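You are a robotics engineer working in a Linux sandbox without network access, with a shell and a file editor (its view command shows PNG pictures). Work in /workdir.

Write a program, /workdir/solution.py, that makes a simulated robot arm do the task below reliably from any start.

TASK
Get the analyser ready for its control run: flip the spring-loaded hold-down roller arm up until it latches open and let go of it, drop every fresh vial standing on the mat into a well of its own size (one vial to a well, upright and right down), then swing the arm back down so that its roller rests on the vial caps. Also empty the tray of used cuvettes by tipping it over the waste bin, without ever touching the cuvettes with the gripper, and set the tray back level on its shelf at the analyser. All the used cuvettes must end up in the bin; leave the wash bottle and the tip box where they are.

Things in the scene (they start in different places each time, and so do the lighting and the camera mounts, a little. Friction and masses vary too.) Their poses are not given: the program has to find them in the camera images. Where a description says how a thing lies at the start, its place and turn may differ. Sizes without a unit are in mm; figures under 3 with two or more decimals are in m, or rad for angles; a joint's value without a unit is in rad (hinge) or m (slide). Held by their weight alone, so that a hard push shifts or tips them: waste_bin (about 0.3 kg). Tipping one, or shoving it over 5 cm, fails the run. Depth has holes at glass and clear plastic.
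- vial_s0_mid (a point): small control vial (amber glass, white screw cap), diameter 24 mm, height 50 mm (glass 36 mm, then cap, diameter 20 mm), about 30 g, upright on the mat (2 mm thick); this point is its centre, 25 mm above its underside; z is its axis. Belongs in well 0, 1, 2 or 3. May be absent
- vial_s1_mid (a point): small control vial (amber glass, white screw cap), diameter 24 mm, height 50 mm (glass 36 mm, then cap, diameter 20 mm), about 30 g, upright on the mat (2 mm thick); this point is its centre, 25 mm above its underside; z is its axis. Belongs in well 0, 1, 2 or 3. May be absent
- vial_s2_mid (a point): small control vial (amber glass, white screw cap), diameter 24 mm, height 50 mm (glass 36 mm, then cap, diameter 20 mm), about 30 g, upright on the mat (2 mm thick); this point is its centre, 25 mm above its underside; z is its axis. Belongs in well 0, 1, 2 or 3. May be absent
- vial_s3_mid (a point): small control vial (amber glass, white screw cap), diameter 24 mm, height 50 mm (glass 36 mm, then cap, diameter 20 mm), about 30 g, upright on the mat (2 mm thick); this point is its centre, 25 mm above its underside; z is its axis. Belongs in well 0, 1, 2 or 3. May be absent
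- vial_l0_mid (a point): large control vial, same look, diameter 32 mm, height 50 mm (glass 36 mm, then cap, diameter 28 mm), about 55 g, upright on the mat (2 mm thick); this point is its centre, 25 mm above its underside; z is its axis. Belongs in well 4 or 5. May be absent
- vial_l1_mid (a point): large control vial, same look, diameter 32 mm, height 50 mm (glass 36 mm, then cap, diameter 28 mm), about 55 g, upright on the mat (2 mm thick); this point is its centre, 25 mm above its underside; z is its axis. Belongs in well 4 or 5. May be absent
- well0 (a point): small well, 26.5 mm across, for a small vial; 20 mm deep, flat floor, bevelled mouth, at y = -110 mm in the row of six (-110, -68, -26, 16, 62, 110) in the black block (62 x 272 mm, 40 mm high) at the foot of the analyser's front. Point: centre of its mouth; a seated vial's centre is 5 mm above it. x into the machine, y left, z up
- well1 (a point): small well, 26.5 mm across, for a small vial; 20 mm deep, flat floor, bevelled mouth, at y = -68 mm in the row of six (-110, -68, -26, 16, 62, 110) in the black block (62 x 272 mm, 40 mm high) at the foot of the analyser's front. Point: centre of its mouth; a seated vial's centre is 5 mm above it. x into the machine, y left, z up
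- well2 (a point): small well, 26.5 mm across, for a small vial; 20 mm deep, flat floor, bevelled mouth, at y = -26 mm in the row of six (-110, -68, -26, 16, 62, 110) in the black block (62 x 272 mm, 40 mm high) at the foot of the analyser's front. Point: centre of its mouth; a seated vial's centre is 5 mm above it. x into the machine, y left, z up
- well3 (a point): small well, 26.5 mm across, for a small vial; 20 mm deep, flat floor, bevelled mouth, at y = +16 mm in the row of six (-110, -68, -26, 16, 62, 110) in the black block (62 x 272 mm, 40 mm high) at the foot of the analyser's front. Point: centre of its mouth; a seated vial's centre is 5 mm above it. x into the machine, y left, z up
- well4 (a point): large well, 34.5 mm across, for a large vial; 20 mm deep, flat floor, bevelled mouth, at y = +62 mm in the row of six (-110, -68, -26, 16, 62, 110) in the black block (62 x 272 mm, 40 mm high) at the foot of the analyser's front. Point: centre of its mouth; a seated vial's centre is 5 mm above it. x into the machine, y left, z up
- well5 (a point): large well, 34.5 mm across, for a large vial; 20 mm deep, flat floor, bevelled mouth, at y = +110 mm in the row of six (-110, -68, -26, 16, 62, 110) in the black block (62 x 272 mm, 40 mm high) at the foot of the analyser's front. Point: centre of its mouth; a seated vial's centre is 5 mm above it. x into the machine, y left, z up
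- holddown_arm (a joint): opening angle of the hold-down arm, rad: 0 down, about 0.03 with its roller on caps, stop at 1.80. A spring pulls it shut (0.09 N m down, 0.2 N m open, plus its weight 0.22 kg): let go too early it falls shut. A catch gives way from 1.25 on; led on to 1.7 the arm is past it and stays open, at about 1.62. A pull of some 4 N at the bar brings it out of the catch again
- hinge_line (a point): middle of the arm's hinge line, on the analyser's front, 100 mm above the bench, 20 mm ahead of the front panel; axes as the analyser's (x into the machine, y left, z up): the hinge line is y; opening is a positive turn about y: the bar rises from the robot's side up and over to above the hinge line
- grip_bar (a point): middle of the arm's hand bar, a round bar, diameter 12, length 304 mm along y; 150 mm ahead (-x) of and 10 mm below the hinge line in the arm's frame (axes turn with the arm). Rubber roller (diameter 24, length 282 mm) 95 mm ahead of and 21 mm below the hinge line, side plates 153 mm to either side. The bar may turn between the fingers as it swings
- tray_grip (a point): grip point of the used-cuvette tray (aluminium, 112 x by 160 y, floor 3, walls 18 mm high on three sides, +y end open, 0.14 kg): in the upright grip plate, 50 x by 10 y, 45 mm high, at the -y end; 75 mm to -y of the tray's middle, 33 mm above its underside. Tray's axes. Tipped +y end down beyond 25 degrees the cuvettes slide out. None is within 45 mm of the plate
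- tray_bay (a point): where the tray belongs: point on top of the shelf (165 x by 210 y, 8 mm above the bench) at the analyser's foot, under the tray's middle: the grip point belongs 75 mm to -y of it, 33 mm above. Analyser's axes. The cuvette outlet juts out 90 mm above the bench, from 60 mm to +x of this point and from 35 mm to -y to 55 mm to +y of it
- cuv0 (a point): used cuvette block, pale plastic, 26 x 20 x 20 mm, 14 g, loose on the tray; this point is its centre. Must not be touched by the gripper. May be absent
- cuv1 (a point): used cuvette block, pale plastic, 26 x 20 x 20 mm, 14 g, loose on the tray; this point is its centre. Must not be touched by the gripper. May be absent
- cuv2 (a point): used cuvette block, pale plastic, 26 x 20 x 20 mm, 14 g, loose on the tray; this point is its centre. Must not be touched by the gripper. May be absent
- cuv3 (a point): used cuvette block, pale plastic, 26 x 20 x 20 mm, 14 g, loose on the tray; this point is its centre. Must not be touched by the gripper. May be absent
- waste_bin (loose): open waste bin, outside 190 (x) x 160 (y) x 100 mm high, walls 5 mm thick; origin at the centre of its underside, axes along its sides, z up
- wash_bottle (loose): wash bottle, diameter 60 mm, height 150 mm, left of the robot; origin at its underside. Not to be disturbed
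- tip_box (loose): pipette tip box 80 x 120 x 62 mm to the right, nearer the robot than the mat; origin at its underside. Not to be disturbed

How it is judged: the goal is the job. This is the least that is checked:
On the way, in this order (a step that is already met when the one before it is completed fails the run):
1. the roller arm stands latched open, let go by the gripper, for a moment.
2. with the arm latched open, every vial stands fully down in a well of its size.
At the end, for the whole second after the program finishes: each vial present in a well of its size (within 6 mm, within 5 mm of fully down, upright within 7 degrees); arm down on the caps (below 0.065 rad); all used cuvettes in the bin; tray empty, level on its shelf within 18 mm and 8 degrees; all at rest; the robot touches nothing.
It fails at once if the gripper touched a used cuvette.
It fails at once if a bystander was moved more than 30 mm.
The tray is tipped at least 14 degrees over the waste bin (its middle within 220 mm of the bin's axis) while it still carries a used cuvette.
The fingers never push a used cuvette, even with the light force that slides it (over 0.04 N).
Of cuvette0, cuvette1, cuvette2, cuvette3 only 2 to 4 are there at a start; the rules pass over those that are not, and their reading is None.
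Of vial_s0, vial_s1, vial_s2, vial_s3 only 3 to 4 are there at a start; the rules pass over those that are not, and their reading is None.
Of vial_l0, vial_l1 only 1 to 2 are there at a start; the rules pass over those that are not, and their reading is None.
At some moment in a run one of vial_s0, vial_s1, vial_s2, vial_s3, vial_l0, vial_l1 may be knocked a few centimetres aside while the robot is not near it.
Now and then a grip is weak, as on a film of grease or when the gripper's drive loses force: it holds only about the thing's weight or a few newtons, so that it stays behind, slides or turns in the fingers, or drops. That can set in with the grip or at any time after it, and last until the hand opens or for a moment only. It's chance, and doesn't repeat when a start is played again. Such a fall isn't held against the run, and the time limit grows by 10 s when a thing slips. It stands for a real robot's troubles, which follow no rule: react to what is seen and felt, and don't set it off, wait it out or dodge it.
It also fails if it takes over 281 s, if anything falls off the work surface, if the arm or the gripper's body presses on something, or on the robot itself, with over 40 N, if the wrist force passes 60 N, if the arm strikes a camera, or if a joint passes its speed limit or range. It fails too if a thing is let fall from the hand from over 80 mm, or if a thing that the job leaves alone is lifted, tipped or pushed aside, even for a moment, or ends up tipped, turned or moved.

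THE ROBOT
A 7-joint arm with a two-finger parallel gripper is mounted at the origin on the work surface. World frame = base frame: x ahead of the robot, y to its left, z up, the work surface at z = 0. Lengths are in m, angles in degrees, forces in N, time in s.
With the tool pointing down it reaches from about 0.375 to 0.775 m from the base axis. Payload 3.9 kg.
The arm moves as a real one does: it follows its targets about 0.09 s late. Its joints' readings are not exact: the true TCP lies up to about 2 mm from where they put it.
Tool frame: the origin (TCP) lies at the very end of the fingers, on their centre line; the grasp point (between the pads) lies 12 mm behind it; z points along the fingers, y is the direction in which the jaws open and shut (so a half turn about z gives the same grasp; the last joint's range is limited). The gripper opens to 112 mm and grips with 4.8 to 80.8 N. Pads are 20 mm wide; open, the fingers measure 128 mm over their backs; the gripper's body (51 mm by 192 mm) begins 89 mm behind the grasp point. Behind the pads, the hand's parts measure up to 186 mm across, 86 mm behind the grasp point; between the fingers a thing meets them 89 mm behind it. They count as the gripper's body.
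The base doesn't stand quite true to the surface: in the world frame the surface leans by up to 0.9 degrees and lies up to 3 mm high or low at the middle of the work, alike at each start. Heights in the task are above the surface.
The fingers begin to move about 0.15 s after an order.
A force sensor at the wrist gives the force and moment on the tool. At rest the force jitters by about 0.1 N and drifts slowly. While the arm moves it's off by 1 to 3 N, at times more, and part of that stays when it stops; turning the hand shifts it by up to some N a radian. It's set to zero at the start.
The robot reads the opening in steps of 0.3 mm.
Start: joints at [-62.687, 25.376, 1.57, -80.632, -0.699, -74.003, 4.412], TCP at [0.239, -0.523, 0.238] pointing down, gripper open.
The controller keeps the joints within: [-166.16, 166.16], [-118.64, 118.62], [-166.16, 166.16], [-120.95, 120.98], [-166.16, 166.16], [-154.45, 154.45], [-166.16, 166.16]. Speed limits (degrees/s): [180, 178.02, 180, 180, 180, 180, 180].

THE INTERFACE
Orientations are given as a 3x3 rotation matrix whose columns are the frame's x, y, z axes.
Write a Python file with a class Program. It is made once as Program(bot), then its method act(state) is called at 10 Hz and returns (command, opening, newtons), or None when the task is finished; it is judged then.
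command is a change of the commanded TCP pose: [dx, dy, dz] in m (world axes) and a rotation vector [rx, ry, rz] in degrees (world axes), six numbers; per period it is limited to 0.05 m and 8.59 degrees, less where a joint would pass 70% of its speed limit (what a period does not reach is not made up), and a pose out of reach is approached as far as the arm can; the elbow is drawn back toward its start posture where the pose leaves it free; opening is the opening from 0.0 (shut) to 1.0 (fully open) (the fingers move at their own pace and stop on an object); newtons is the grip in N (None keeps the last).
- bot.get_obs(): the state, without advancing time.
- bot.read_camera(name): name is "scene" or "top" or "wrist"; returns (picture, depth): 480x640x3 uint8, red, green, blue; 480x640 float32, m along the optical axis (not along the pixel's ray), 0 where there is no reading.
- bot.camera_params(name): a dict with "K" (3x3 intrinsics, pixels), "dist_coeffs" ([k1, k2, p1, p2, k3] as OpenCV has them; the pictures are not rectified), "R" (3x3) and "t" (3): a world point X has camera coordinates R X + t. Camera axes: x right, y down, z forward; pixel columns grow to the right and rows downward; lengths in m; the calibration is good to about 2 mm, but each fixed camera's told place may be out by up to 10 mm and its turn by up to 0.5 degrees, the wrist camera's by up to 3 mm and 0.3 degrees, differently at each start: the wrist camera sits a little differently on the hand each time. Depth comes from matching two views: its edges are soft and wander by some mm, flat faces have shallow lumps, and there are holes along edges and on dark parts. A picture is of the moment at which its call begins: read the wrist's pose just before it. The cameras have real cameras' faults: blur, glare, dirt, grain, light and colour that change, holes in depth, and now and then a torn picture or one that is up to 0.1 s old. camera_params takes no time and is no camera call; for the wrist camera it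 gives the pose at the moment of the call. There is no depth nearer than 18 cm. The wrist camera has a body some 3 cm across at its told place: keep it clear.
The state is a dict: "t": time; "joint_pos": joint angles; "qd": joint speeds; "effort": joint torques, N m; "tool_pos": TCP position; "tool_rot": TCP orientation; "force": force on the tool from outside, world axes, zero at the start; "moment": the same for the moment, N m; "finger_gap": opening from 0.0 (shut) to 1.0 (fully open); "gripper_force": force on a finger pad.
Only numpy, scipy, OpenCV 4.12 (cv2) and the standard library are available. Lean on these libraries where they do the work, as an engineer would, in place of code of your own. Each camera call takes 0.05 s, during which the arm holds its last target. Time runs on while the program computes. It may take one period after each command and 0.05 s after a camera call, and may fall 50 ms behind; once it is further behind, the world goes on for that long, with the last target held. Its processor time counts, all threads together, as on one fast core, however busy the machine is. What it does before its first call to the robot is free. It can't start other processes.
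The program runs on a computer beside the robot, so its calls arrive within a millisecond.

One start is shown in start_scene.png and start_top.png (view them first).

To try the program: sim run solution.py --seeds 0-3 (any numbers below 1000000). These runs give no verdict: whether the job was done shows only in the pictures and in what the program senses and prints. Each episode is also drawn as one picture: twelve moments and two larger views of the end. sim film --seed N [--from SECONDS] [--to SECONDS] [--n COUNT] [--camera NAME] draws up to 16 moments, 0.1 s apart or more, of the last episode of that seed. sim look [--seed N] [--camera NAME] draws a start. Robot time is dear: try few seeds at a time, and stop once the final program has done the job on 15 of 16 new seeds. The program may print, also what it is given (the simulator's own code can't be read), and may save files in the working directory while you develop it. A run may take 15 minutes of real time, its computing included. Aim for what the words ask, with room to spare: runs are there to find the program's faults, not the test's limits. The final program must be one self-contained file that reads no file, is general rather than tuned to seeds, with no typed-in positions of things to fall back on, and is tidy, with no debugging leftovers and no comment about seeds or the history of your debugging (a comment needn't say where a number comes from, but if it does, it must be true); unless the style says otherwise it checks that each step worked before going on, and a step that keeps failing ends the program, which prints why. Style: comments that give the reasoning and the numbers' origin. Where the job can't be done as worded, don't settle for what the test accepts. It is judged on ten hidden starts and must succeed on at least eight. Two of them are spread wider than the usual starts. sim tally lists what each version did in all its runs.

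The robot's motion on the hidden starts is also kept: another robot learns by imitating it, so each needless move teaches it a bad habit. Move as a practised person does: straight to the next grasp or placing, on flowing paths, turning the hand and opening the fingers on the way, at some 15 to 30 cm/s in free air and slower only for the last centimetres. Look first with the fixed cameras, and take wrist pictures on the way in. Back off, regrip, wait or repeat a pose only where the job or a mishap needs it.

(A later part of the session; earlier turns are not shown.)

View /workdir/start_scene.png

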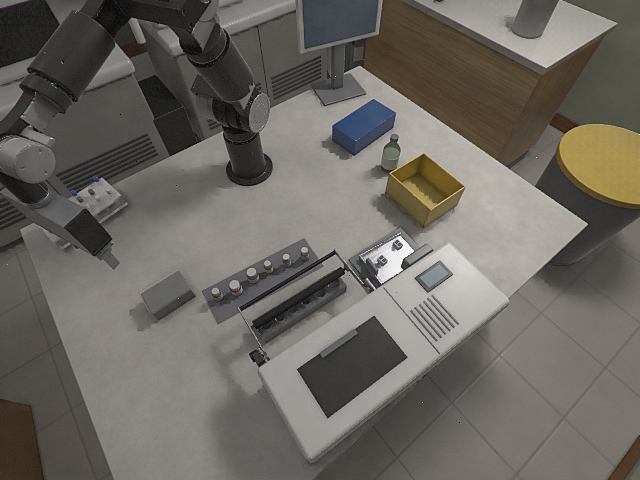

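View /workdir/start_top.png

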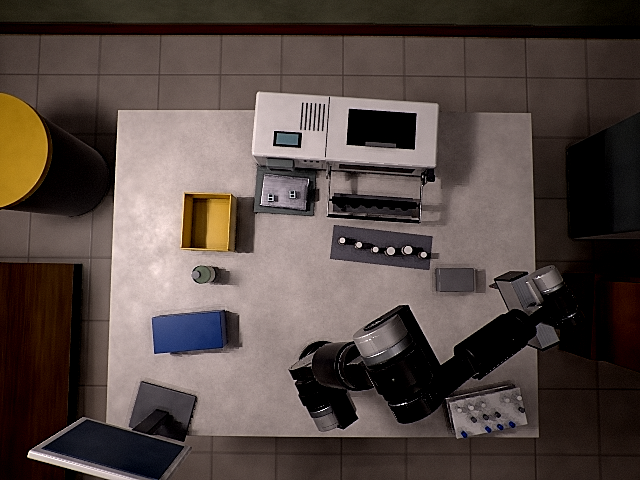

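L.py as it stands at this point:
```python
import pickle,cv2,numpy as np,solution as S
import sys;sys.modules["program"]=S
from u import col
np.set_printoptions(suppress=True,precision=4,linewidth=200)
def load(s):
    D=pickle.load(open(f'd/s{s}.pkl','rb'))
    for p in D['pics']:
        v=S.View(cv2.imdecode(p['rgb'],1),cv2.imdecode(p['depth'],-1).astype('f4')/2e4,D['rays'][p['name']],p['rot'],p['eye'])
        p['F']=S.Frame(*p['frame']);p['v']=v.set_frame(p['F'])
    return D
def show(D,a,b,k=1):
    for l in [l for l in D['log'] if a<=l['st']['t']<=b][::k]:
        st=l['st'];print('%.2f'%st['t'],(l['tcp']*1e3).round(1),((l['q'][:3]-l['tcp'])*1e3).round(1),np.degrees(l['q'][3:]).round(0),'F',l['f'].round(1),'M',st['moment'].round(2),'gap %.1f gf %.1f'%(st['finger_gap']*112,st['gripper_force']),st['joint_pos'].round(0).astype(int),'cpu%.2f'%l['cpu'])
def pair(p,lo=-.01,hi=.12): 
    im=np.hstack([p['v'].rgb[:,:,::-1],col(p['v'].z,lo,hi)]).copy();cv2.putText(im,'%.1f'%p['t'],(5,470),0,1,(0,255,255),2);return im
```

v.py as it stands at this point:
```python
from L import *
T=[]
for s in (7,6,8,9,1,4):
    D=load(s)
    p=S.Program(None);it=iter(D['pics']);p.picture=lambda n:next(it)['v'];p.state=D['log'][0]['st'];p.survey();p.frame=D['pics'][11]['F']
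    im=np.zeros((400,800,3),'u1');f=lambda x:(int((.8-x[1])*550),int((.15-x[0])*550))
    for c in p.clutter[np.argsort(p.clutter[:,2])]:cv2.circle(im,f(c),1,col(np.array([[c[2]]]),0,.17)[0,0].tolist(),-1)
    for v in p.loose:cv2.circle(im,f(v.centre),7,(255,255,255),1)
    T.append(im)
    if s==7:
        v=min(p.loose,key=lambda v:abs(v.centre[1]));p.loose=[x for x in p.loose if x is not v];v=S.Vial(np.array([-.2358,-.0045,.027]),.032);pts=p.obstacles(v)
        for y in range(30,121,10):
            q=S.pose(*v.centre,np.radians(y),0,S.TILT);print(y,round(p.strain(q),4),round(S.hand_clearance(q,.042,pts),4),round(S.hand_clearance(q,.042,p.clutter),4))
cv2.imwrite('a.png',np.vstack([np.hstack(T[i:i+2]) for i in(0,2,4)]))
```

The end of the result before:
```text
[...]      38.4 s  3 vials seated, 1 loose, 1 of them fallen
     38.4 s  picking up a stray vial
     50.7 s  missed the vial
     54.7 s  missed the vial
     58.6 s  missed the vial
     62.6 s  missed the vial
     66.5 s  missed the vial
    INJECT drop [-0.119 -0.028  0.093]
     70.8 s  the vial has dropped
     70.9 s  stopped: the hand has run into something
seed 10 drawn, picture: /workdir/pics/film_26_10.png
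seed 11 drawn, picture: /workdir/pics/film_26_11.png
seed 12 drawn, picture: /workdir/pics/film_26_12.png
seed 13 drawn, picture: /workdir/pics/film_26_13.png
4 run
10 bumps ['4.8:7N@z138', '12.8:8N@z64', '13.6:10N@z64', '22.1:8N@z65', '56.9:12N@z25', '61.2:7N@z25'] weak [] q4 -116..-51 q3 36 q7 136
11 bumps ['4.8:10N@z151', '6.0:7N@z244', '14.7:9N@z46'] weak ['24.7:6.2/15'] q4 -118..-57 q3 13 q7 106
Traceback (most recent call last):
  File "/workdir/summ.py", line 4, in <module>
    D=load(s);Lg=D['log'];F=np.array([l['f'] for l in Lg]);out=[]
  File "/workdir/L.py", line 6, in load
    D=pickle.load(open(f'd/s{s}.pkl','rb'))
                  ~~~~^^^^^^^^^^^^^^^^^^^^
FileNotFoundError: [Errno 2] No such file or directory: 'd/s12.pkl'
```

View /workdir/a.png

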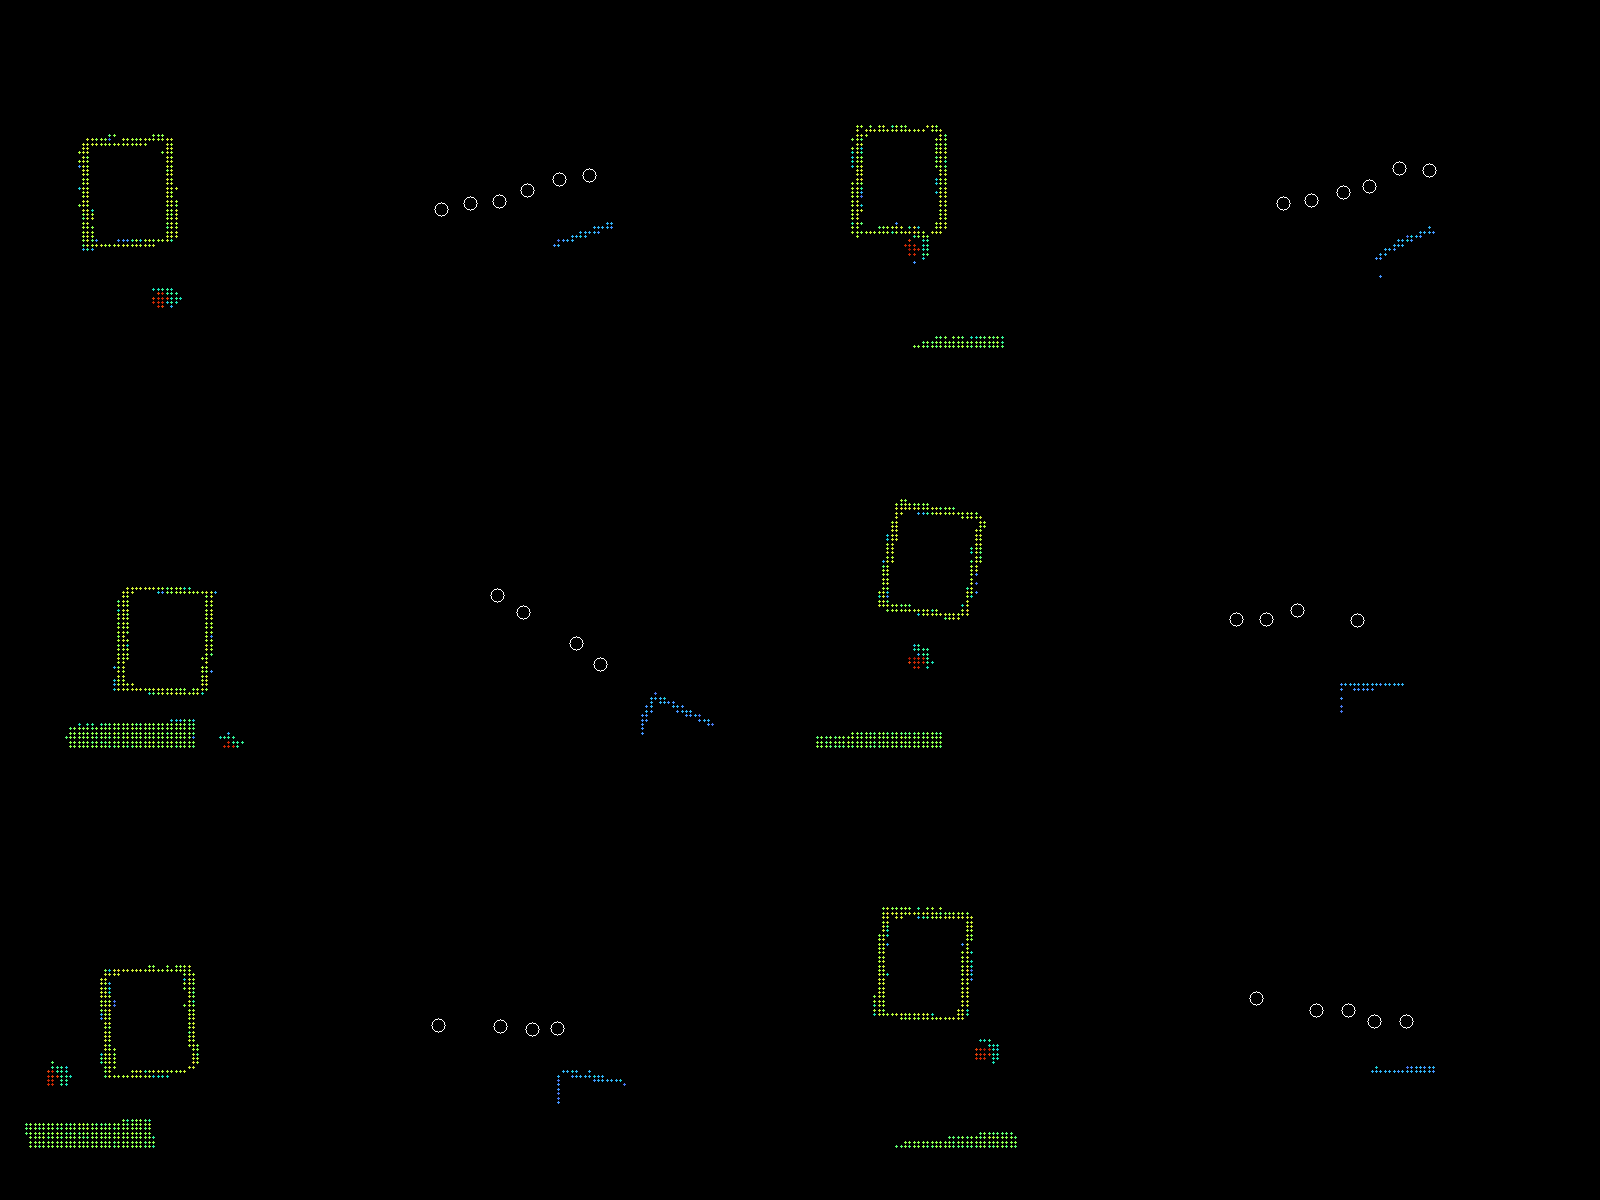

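```bash
cd /workdir; cat > devtail.py <<'E'

import pickle as _pk, time as _tm, traceback as _tb
np.set_printoptions(suppress=True, precision=4, linewidth=200)
_P = Program
class Program(_P):
    def __init__(s, bot):
        super().__init__(bot); fn='d/r%d.pkl'%(_tm.time_ns()//1000%10**9); s._f=open(fn,'wb'); print('LO'+'G',fn); s._seen=set()
    def _w(s,k,x): _pk.dump((k,x),s._f); s._f.flush()
    def picture(s, name):
        st=s.bot.get_obs(); v=super().picture(name)
        if name not in s._seen: s._seen.add(name); s._w('rays',(name,s.rays[name]))
        if s._f.tell()<60e6: s._w('pics',dict(name=name,t=st['t'],st=st,rgb=cv2.imencode('.jpg',v.rgb,[1,90])[1],depth=(np.nan_to_num(v.depth)*2e4).clip(0,65535).astype('u2'),rot=v.rot,eye=v.eye,frame=(s.frame.rot,s.frame.origin)))
        return v
    def act(s, st):
        t0=_tm.process_time()
        try: r=super().act(st)
        except Exception: print(_tb.format_exc()); r=None
        s._w('log',dict(st=st,tcp=s.tcp,q=s.target,f=s.force,go=s.gap_order,grip=tuple(s.grip),cpu=_tm.process_time()-t0,loose=[tuple(v) for v in s.loose],seated=set(s.seated)))
        return r
E
cat > v.py <<'E'
from L import *
D=load(10);show(D,11,14.2);print()
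print([(round(p['t'],1)) for p in D['pics']])
for p in D['pics'][8:11]:
    v=p['v'];pl=v.bench_plane();print(pl,S.find_block(v.set_frame(p['F'].levelled(pl))))
P=[min(D['pics'],key=lambda p:abs(p['t']-t)) for t in (8.9,10.5,18.2,49.8)]
D=load(11);show(D,24.3,25.6);P.append(min(D['pics'],key=lambda p:abs(p['t']-22.1)))
for p in P[-2:]:
    u=S.find_upright(p['v'],.002)+S.find_upright(p['v'],.02);print(S.find_fallen(p['v'],u))
cv2.imwrite('a.png',np.vstack([pair(p)[:400] for p in P]))
E
python3 v.py | cut -c1-240; sim film --seed 12 --from 23.8 --to 25 --n 12 --camera wrist; sim film --seed 13 --from 30 --to 71 --n 16 --camera wrist
```

View /workdir/a.png

```text
11.01 [-189.1    9.2   26.8] [1.1 0.1 0.2] [-0.  0. 10.] F [ 0.8 -2.1  0.1] M [0.02 0.19 0.07] gap 31.4 gf 0.0 [ -19   28    2 -116    4  -26  -17] cpu0.00
11.11 [-189.5    9.2   26.8] [1.4 0.  3.8] [-0.  0. 10.] F [ 0.5 -2.1  0. ] M [0.02 0.21 0.06] gap 23.5 gf 15.0 [ -18   28    2 -116    4  -26  -17] cpu0.00
11.21 [-189.8    9.3   26.9] [ 1.7 -0.  14.4] [-0.  0. 10.] F [ 0.  -1.6 -0.8] M [0.07 0.27 0.08] gap 23.5 gf 15.0 [ -18   28    2 -116    5  -26  -17] cpu0.00
11.31 [-190.8    9.5   29.5] [ 2.8 -0.3 29.7] [-0.  0. 10.] F [ 0.5 -2.4 -1.7] M [0.04 0.25 0.08] gap 23.5 gf 15.0 [ -18   28    2 -116    5  -27  -17] cpu0.00
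11.41 [-190.7    9.5   41.7] [ 2.9 -0.2 41.5] [-0.  0. 10.] F [ 0.6 -1.7 -1.1] M [0.03 0.23 0.08] gap 23.5 gf 15.0 [ -18   27    2 -116    5  -29  -17] cpu0.00
11.51 [-190.     9.4   61.3] [ 9.9  0.3 39.6] [-0.  0. 10.] F [ 1.  -1.7 -1.6] M [0.03 0.23 0.08] gap 23.5 gf 15.0 [ -18   25    1 -115    5  -32  -17] cpu0.00
11.61 [-187.     9.6   84.5] [25.4  1.2 23.4] [-0.  0. 10.] F [ 0.8 -2.2  0.9] M [0.01 0.27 0.08] gap 23.5 gf 15.0 [ -17   22    1 -113    5  -35  -17] cpu0.00
11.71 [-175.8   10.5  101.9] [40.7  2.   6.1] [-0.  0. 10.] F [-0.1 -1.8 -1.5] M [0.05 0.28 0.08] gap 23.5 gf 15.0 [ -17   22    1 -111    5  -38  -16] cpu0.00
11.81 [-155.     9.6  112.2] [43.7  4.4 -5.3] [-0.  0. 10.] F [-0.3 -1.8  0.9] M [0.05 0.25 0.06] gap 23.5 gf 15.0 [ -16   23    1 -108    4  -40  -15] cpu0.00
11.91 [-129.9    9.3  113. ] [ 32.8   5.5 -13.9] [-0.  0. 10.] F [ 0.7 -2.1 -0.2] M [0.02 0.16 0.06] gap 23.5 gf 15.0 [ -16   25    1 -104    4  -41  -14] cpu0.00
12.01 [-108.1   11.1  109.2] [ 12.3   3.8 -22.5] [-0.  0. 10.] F [ 2.6 -1.5 -0.3] M [0.05 0.08 0.09] gap 23.5 gf 15.0 [ -15   27    1 -101    3  -42  -13] cpu0.00
12.11 [-98.3  12.5  99.4] [  2.5   2.4 -20.4] [-0.  0. 10.] F [ 2.2 -1.5  0.3] M [0.03 0.12 0.08] gap 23.5 gf 15.0 [-15  29   1 -99   3 -42 -12] cpu0.00
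12.21 [-94.9  12.8  88.4] [ -0.8   2.1 -12.9] [-0.  0. 10.] F [ 1.9 -3.  -0.5] M [0.03 0.17 0.08] gap 23.5 gf 15.0 [ -15   30    1 -100    3  -41  -12] cpu0.00
12.31 [-94.9  13.2  80.9] [-0.9  1.7 -8.9] [-0.  0. 10.] F [ 0.5 -2.6 -1.3] M [0.04 0.24 0.07] gap 23.5 gf 15.0 [ -15   31    1 -100    3  -40  -12] cpu0.00
12.41 [-95.1  13.7  76.7] [-0.7  1.2 -8.2] [-0.  0. 10.] F [ 0.9 -2.3  0.1] M [0.02 0.24 0.1 ] gap 23.5 gf 15.0 [ -15   31    1 -100    3  -39  -12] cpu0.00
12.51 [-94.9  14.2  73.1] [-0.9  0.7 -8.1] [-0.  0. 10.] F [ 0.3 -2.4 -0. ] M [0.02 0.21 0.06] gap 23.5 gf 15.0 [ -15   31    1 -100    3  -39  -12] cpu0.00
12.61 [-94.9  14.8  69.1] [-0.8  0.1 -7.6] [-0.  0. 10.] F [ 0.9 -1.6 -0.7] M [0.04 0.2  0.06] gap 23.5 gf 15.0 [ -15   32    1 -100    3  -38  -13] cpu0.00
12.71 [-94.9  15.3  65.2] [-1.3 -0.3 -1. ] [-0.  0. 10.] F [-2.6 -2.5 10.7] M [-0.15  0.52  0.06] gap 23.5 gf 15.0 [ -15   32    1 -101    3  -38  -13] cpu0.00
12.81 [-93.8  15.2  64.3] [-2.4 -0.2 -1. ] [-0.  0. 10.] F [ 0.7 -2.6 14. ] M [-0.1  -0.26  0.06] gap 23.5 gf 15.1 [ -15   32    1 -101    3  -38  -13] cpu0.00
12.91 [-93.9  15.2  64.3] [-2.3 -0.3 -1. ] [-0.  0. 10.] F [ 2.5 -4.1  8.8] M [-0.45 -0.46 -0.02] gap 23.5 gf 15.0 [ -15   32    1 -101    3  -38  -13] cpu0.00
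13.01 [-93.9  15.2  64.4] [-2.3 -0.3 -1. ] [-0.  0. 10.] F [ 2.5 -3.8  7.4] M [-0.45 -0.47 -0.03] gap 23.5 gf 15.0 [ -15   32    1 -101    3  -37  -13] cpu0.00
13.11 [-93.9  15.2  64.4] [-2.3 -0.3 -1. ] [-0.  0. 10.] F [ 2.5 -4.1  6.6] M [-0.5  -0.45 -0.05] gap 23.5 gf 15.0 [ -15   32    1 -101    3  -37  -13] cpu0.00
13.21 [-94.   15.3  64.4] [-2.2 -0.3 -1. ] [-0.  0. 10.] F [ 2.4 -4.1  6.1] M [-0.49 -0.43 -0.03] gap 23.5 gf 15.0 [ -15   32    1 -101    3  -37  -13] cpu0.00
13.31 [-94.1  15.3  64.4] [-2.1 -0.4 -1. ] [-0.  0. 10.] F [ 2.5 -4.   5.7] M [-0.47 -0.36 -0.02] gap 23.5 gf 15.0 [ -15   32    1 -101    3  -37  -13] cpu0.00
13.41 [-94.2  15.3  64.5] [-1.9 -0.4 -1. ] [-0.  0. 10.] F [ 2.4 -4.1  5. ] M [-0.48 -0.31 -0.02] gap 23.5 gf 15.0 [ -14   32    1 -101    3  -37  -13] cpu0.00
13.51 [-94.4  15.4  64.5] [-1.8 -0.4 -4.5] [-0.  0. 10.] F [ 2.1 -3.7  4.5] M [-0.41 -0.28 -0.03] gap 23.5 gf 15.0 [ -14   32    1 -101    3  -37  -13] cpu0.00
13.61 [-94.8  15.1  64.1] [-1.4 -0.2 -1. ] [-0.  0. 10.] F [-0.9 -3.  17.1] M [-0.17 -0.13  0.05] gap 23.5 gf 15.1 [ -14   32    1 -101    3  -37  -13] cpu0.00
13.71 [-95.5  14.6  63.1] [-1.1  0.4 -1. ] [-0.  0. 10.] F [-2.2 -2.6 15.8] M [-0.06  0.14  0.05] gap 23.5 gf 15.1 [ -14   32    1 -101    3  -37  -13] cpu0.00
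13.81 [-95.6  14.7  63.1] [-1.4  0.3 -1. ] [-0.  0. 10.] F [-1.6 -3.1 14.6] M [-0.21  0.05  0.03] gap 23.5 gf 15.1 [ -14   32    1 -101    3  -37  -13] cpu0.00
13.91 [-95.7  14.7  63.1] [-1.3  0.3 -1. ] [-0.  0. 10.] F [-0.4 -3.2 13.4] M [-0.27 -0.04  0.01] gap 23.5 gf 15.1 [ -14   32    1 -101    4  -37  -13] cpu0.00
14.01 [-95.7  14.7  63.1] [-1.1  0.3  2.5] [-0.  0. 10.] F [-0.4 -3.4 11.4] M [-0.29 -0.11  0.01] gap 23.5 gf 15.1 [ -14   32    1 -101    4  -37  -13] cpu0.00
14.11 [-95.8  14.7  63.2] [-0.8  0.2 12.7] [-0.  0. 10.] F [ 0.4 -3.4 10.2] M [-0.3  -0.19  0.01] gap 23.5 gf 15.1 [ -14   32    1 -101    4  -37  -13] cpu0.00

[0.0, 0.1, 0.1, 0.1, 0.2, 2.5, 2.6, 2.8, 8.7, 8.9, 9.0, 9.7, 9.8, 10.0, 17.0, 17.2, 17.3, 18.0, 18.1, 18.3, 18.9, 19.1, 19.2, 24.1, 24.2, 24.4, 28.7, 28.9, 29.0, 30.2, 30.3, 30.6, 31.6, 31.7, 31.9, 37.5, 37.7, 37.8, 44.4, 44.5, 44.7, 49.5, 
[-0.0103  0.0032 -0.0011] [-0.0017 -0.0003  0.0022]
[-0.0109  0.0033 -0.0011] [-0.0018 -0.0004  0.0032]
[-0.0116  0.003  -0.0012] [-0.0018 -0.0006  0.0019]
24.33 [-230.2 -180.3   27. ] [0.3 0.  0. ] [-0.  0. 10.] F [ 0.7  0.4 -0.1] M [0.03 0.2  0.01] gap 34.1 gf 0.0 [ -37   31   -4 -110   16  -32  -49] cpu0.00
24.43 [-230.1 -180.5   27. ] [0.1 0.2 0. ] [-0.  0. 10.] F [0.8 0.8 0.8] M [0.01 0.2  0.02] gap 31.4 gf 0.0 [ -37   31   -4 -110   16  -32  -49] cpu0.00
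24.53 [-230.  -180.5   26.9] [0.  0.2 3.2] [-0.  0. 10.] F [0.6 0.6 0.9] M [-0.01  0.21  0.  ] gap 23.5 gf 15.0 [ -37   31   -4 -110   16  -32  -49] cpu0.00
24.63 [-230.  -180.4   26.9] [-0.   0.1 12.6] [-0.  0. 10.] F [0.6 0.6 1.4] M [-0.03  0.2  -0.  ] gap 23.5 gf 15.0 [ -37   31   -4 -110   16  -32  -49] cpu0.00
24.73 [-231.  -179.    28.8] [ 1.1 -1.4 26.5] [-0.  0. 10.] F [ 0.3  0.4 -0.9] M [ 0.01  0.18 -0.01] gap 23.5 gf 6.2 [ -37   31   -4 -110   16  -32  -49] cpu0.00
24.83 [-232.9 -177.4   38.8] [ 2.9 -2.9  8.2] [-0.  0. 10.] F [ 0.5  0.1 -0.7] M [0.04 0.24 0.01] gap 23.8 gf 2.8 [ -37   30   -4 -110   15  -34  -48] cpu0.00
24.93 [-230.7 -180.5   51.4] [  0.8   0.2 -12.6] [-0.  0. 10.] F [ 2.3 -1.3  3.3] M [-0.15  0.04 -0.02] gap 23.8 gf 2.8 [ -37   29   -5 -109   15  -35  -48] cpu0.00
25.03 [-229.2 -182.6   50.1] [ -0.8   2.3 -19.4] [-0.  0. 10.] F [2.  0.8 0.7] M [-0.    0.15  0.  ] gap 23.8 gf 2.8 [ -37   29   -5 -109   15  -34  -48] cpu0.00
25.13 [-228.2 -183.7   42.3] [ -1.8   3.4 -15.3] [-0.  0. 10.] F [1.1 0.2 0.3] M [ 0.01  0.19 -0.01] gap 23.8 gf 2.8 [ -37   30   -4 -109   15  -33  -48] cpu0.00
25.23 [-228.7 -180.8   32.7] [-1.3  0.5 -5.7] [-0.  0. 10.] F [1.1 1.  0.1] M [0.04 0.21 0.01] gap 23.8 gf 2.8 [ -37   31   -4 -110   15  -32  -49] cpu0.00
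25.33 [-229.4 -180.    28. ] [-0.6 -0.3 -1. ] [-0.  0. 10.] F [ 0.9 -0.1 -0.5] M [0.02 0.22 0.01] gap 23.8 gf 2.8 [ -37   31   -4 -110   16  -32  -49] cpu0.00
25.43 [-229.6 -180.4   27.7] [-0.4  0.1 -0.7] [-0.  0. 10.] F [1.  0.2 0.2] M [0.01 0.21 0.  ] gap 26.5 gf 0.0 [ -37   31   -4 -110   16  -32  -49] cpu0.00
25.53 [-229.6 -180.7   27.6] [-0.4  0.4  2.4] [-0.  0. 10.] F [ 0.7 -0.1  0.5] M [ 0.    0.2  -0.01] gap 33.1 gf 0.0 [ -37   31   -4 -110   16  -32  -49] cpu0.15
[Vial(centre=array([-0.1457, -0.1974,  0.0141]), dia=0.024, axis=array([-0.9754, -0.2201, -0.0117]))]
[Vial(centre=array([-0.0624, -0.1193,  0.0525]), dia=0.024, axis=array([ 0.9433, -0.3313, -0.0198]))]
picture: /workdir/pics/part_1_12.png
picture: /workdir/pics/part_2_13.png
```

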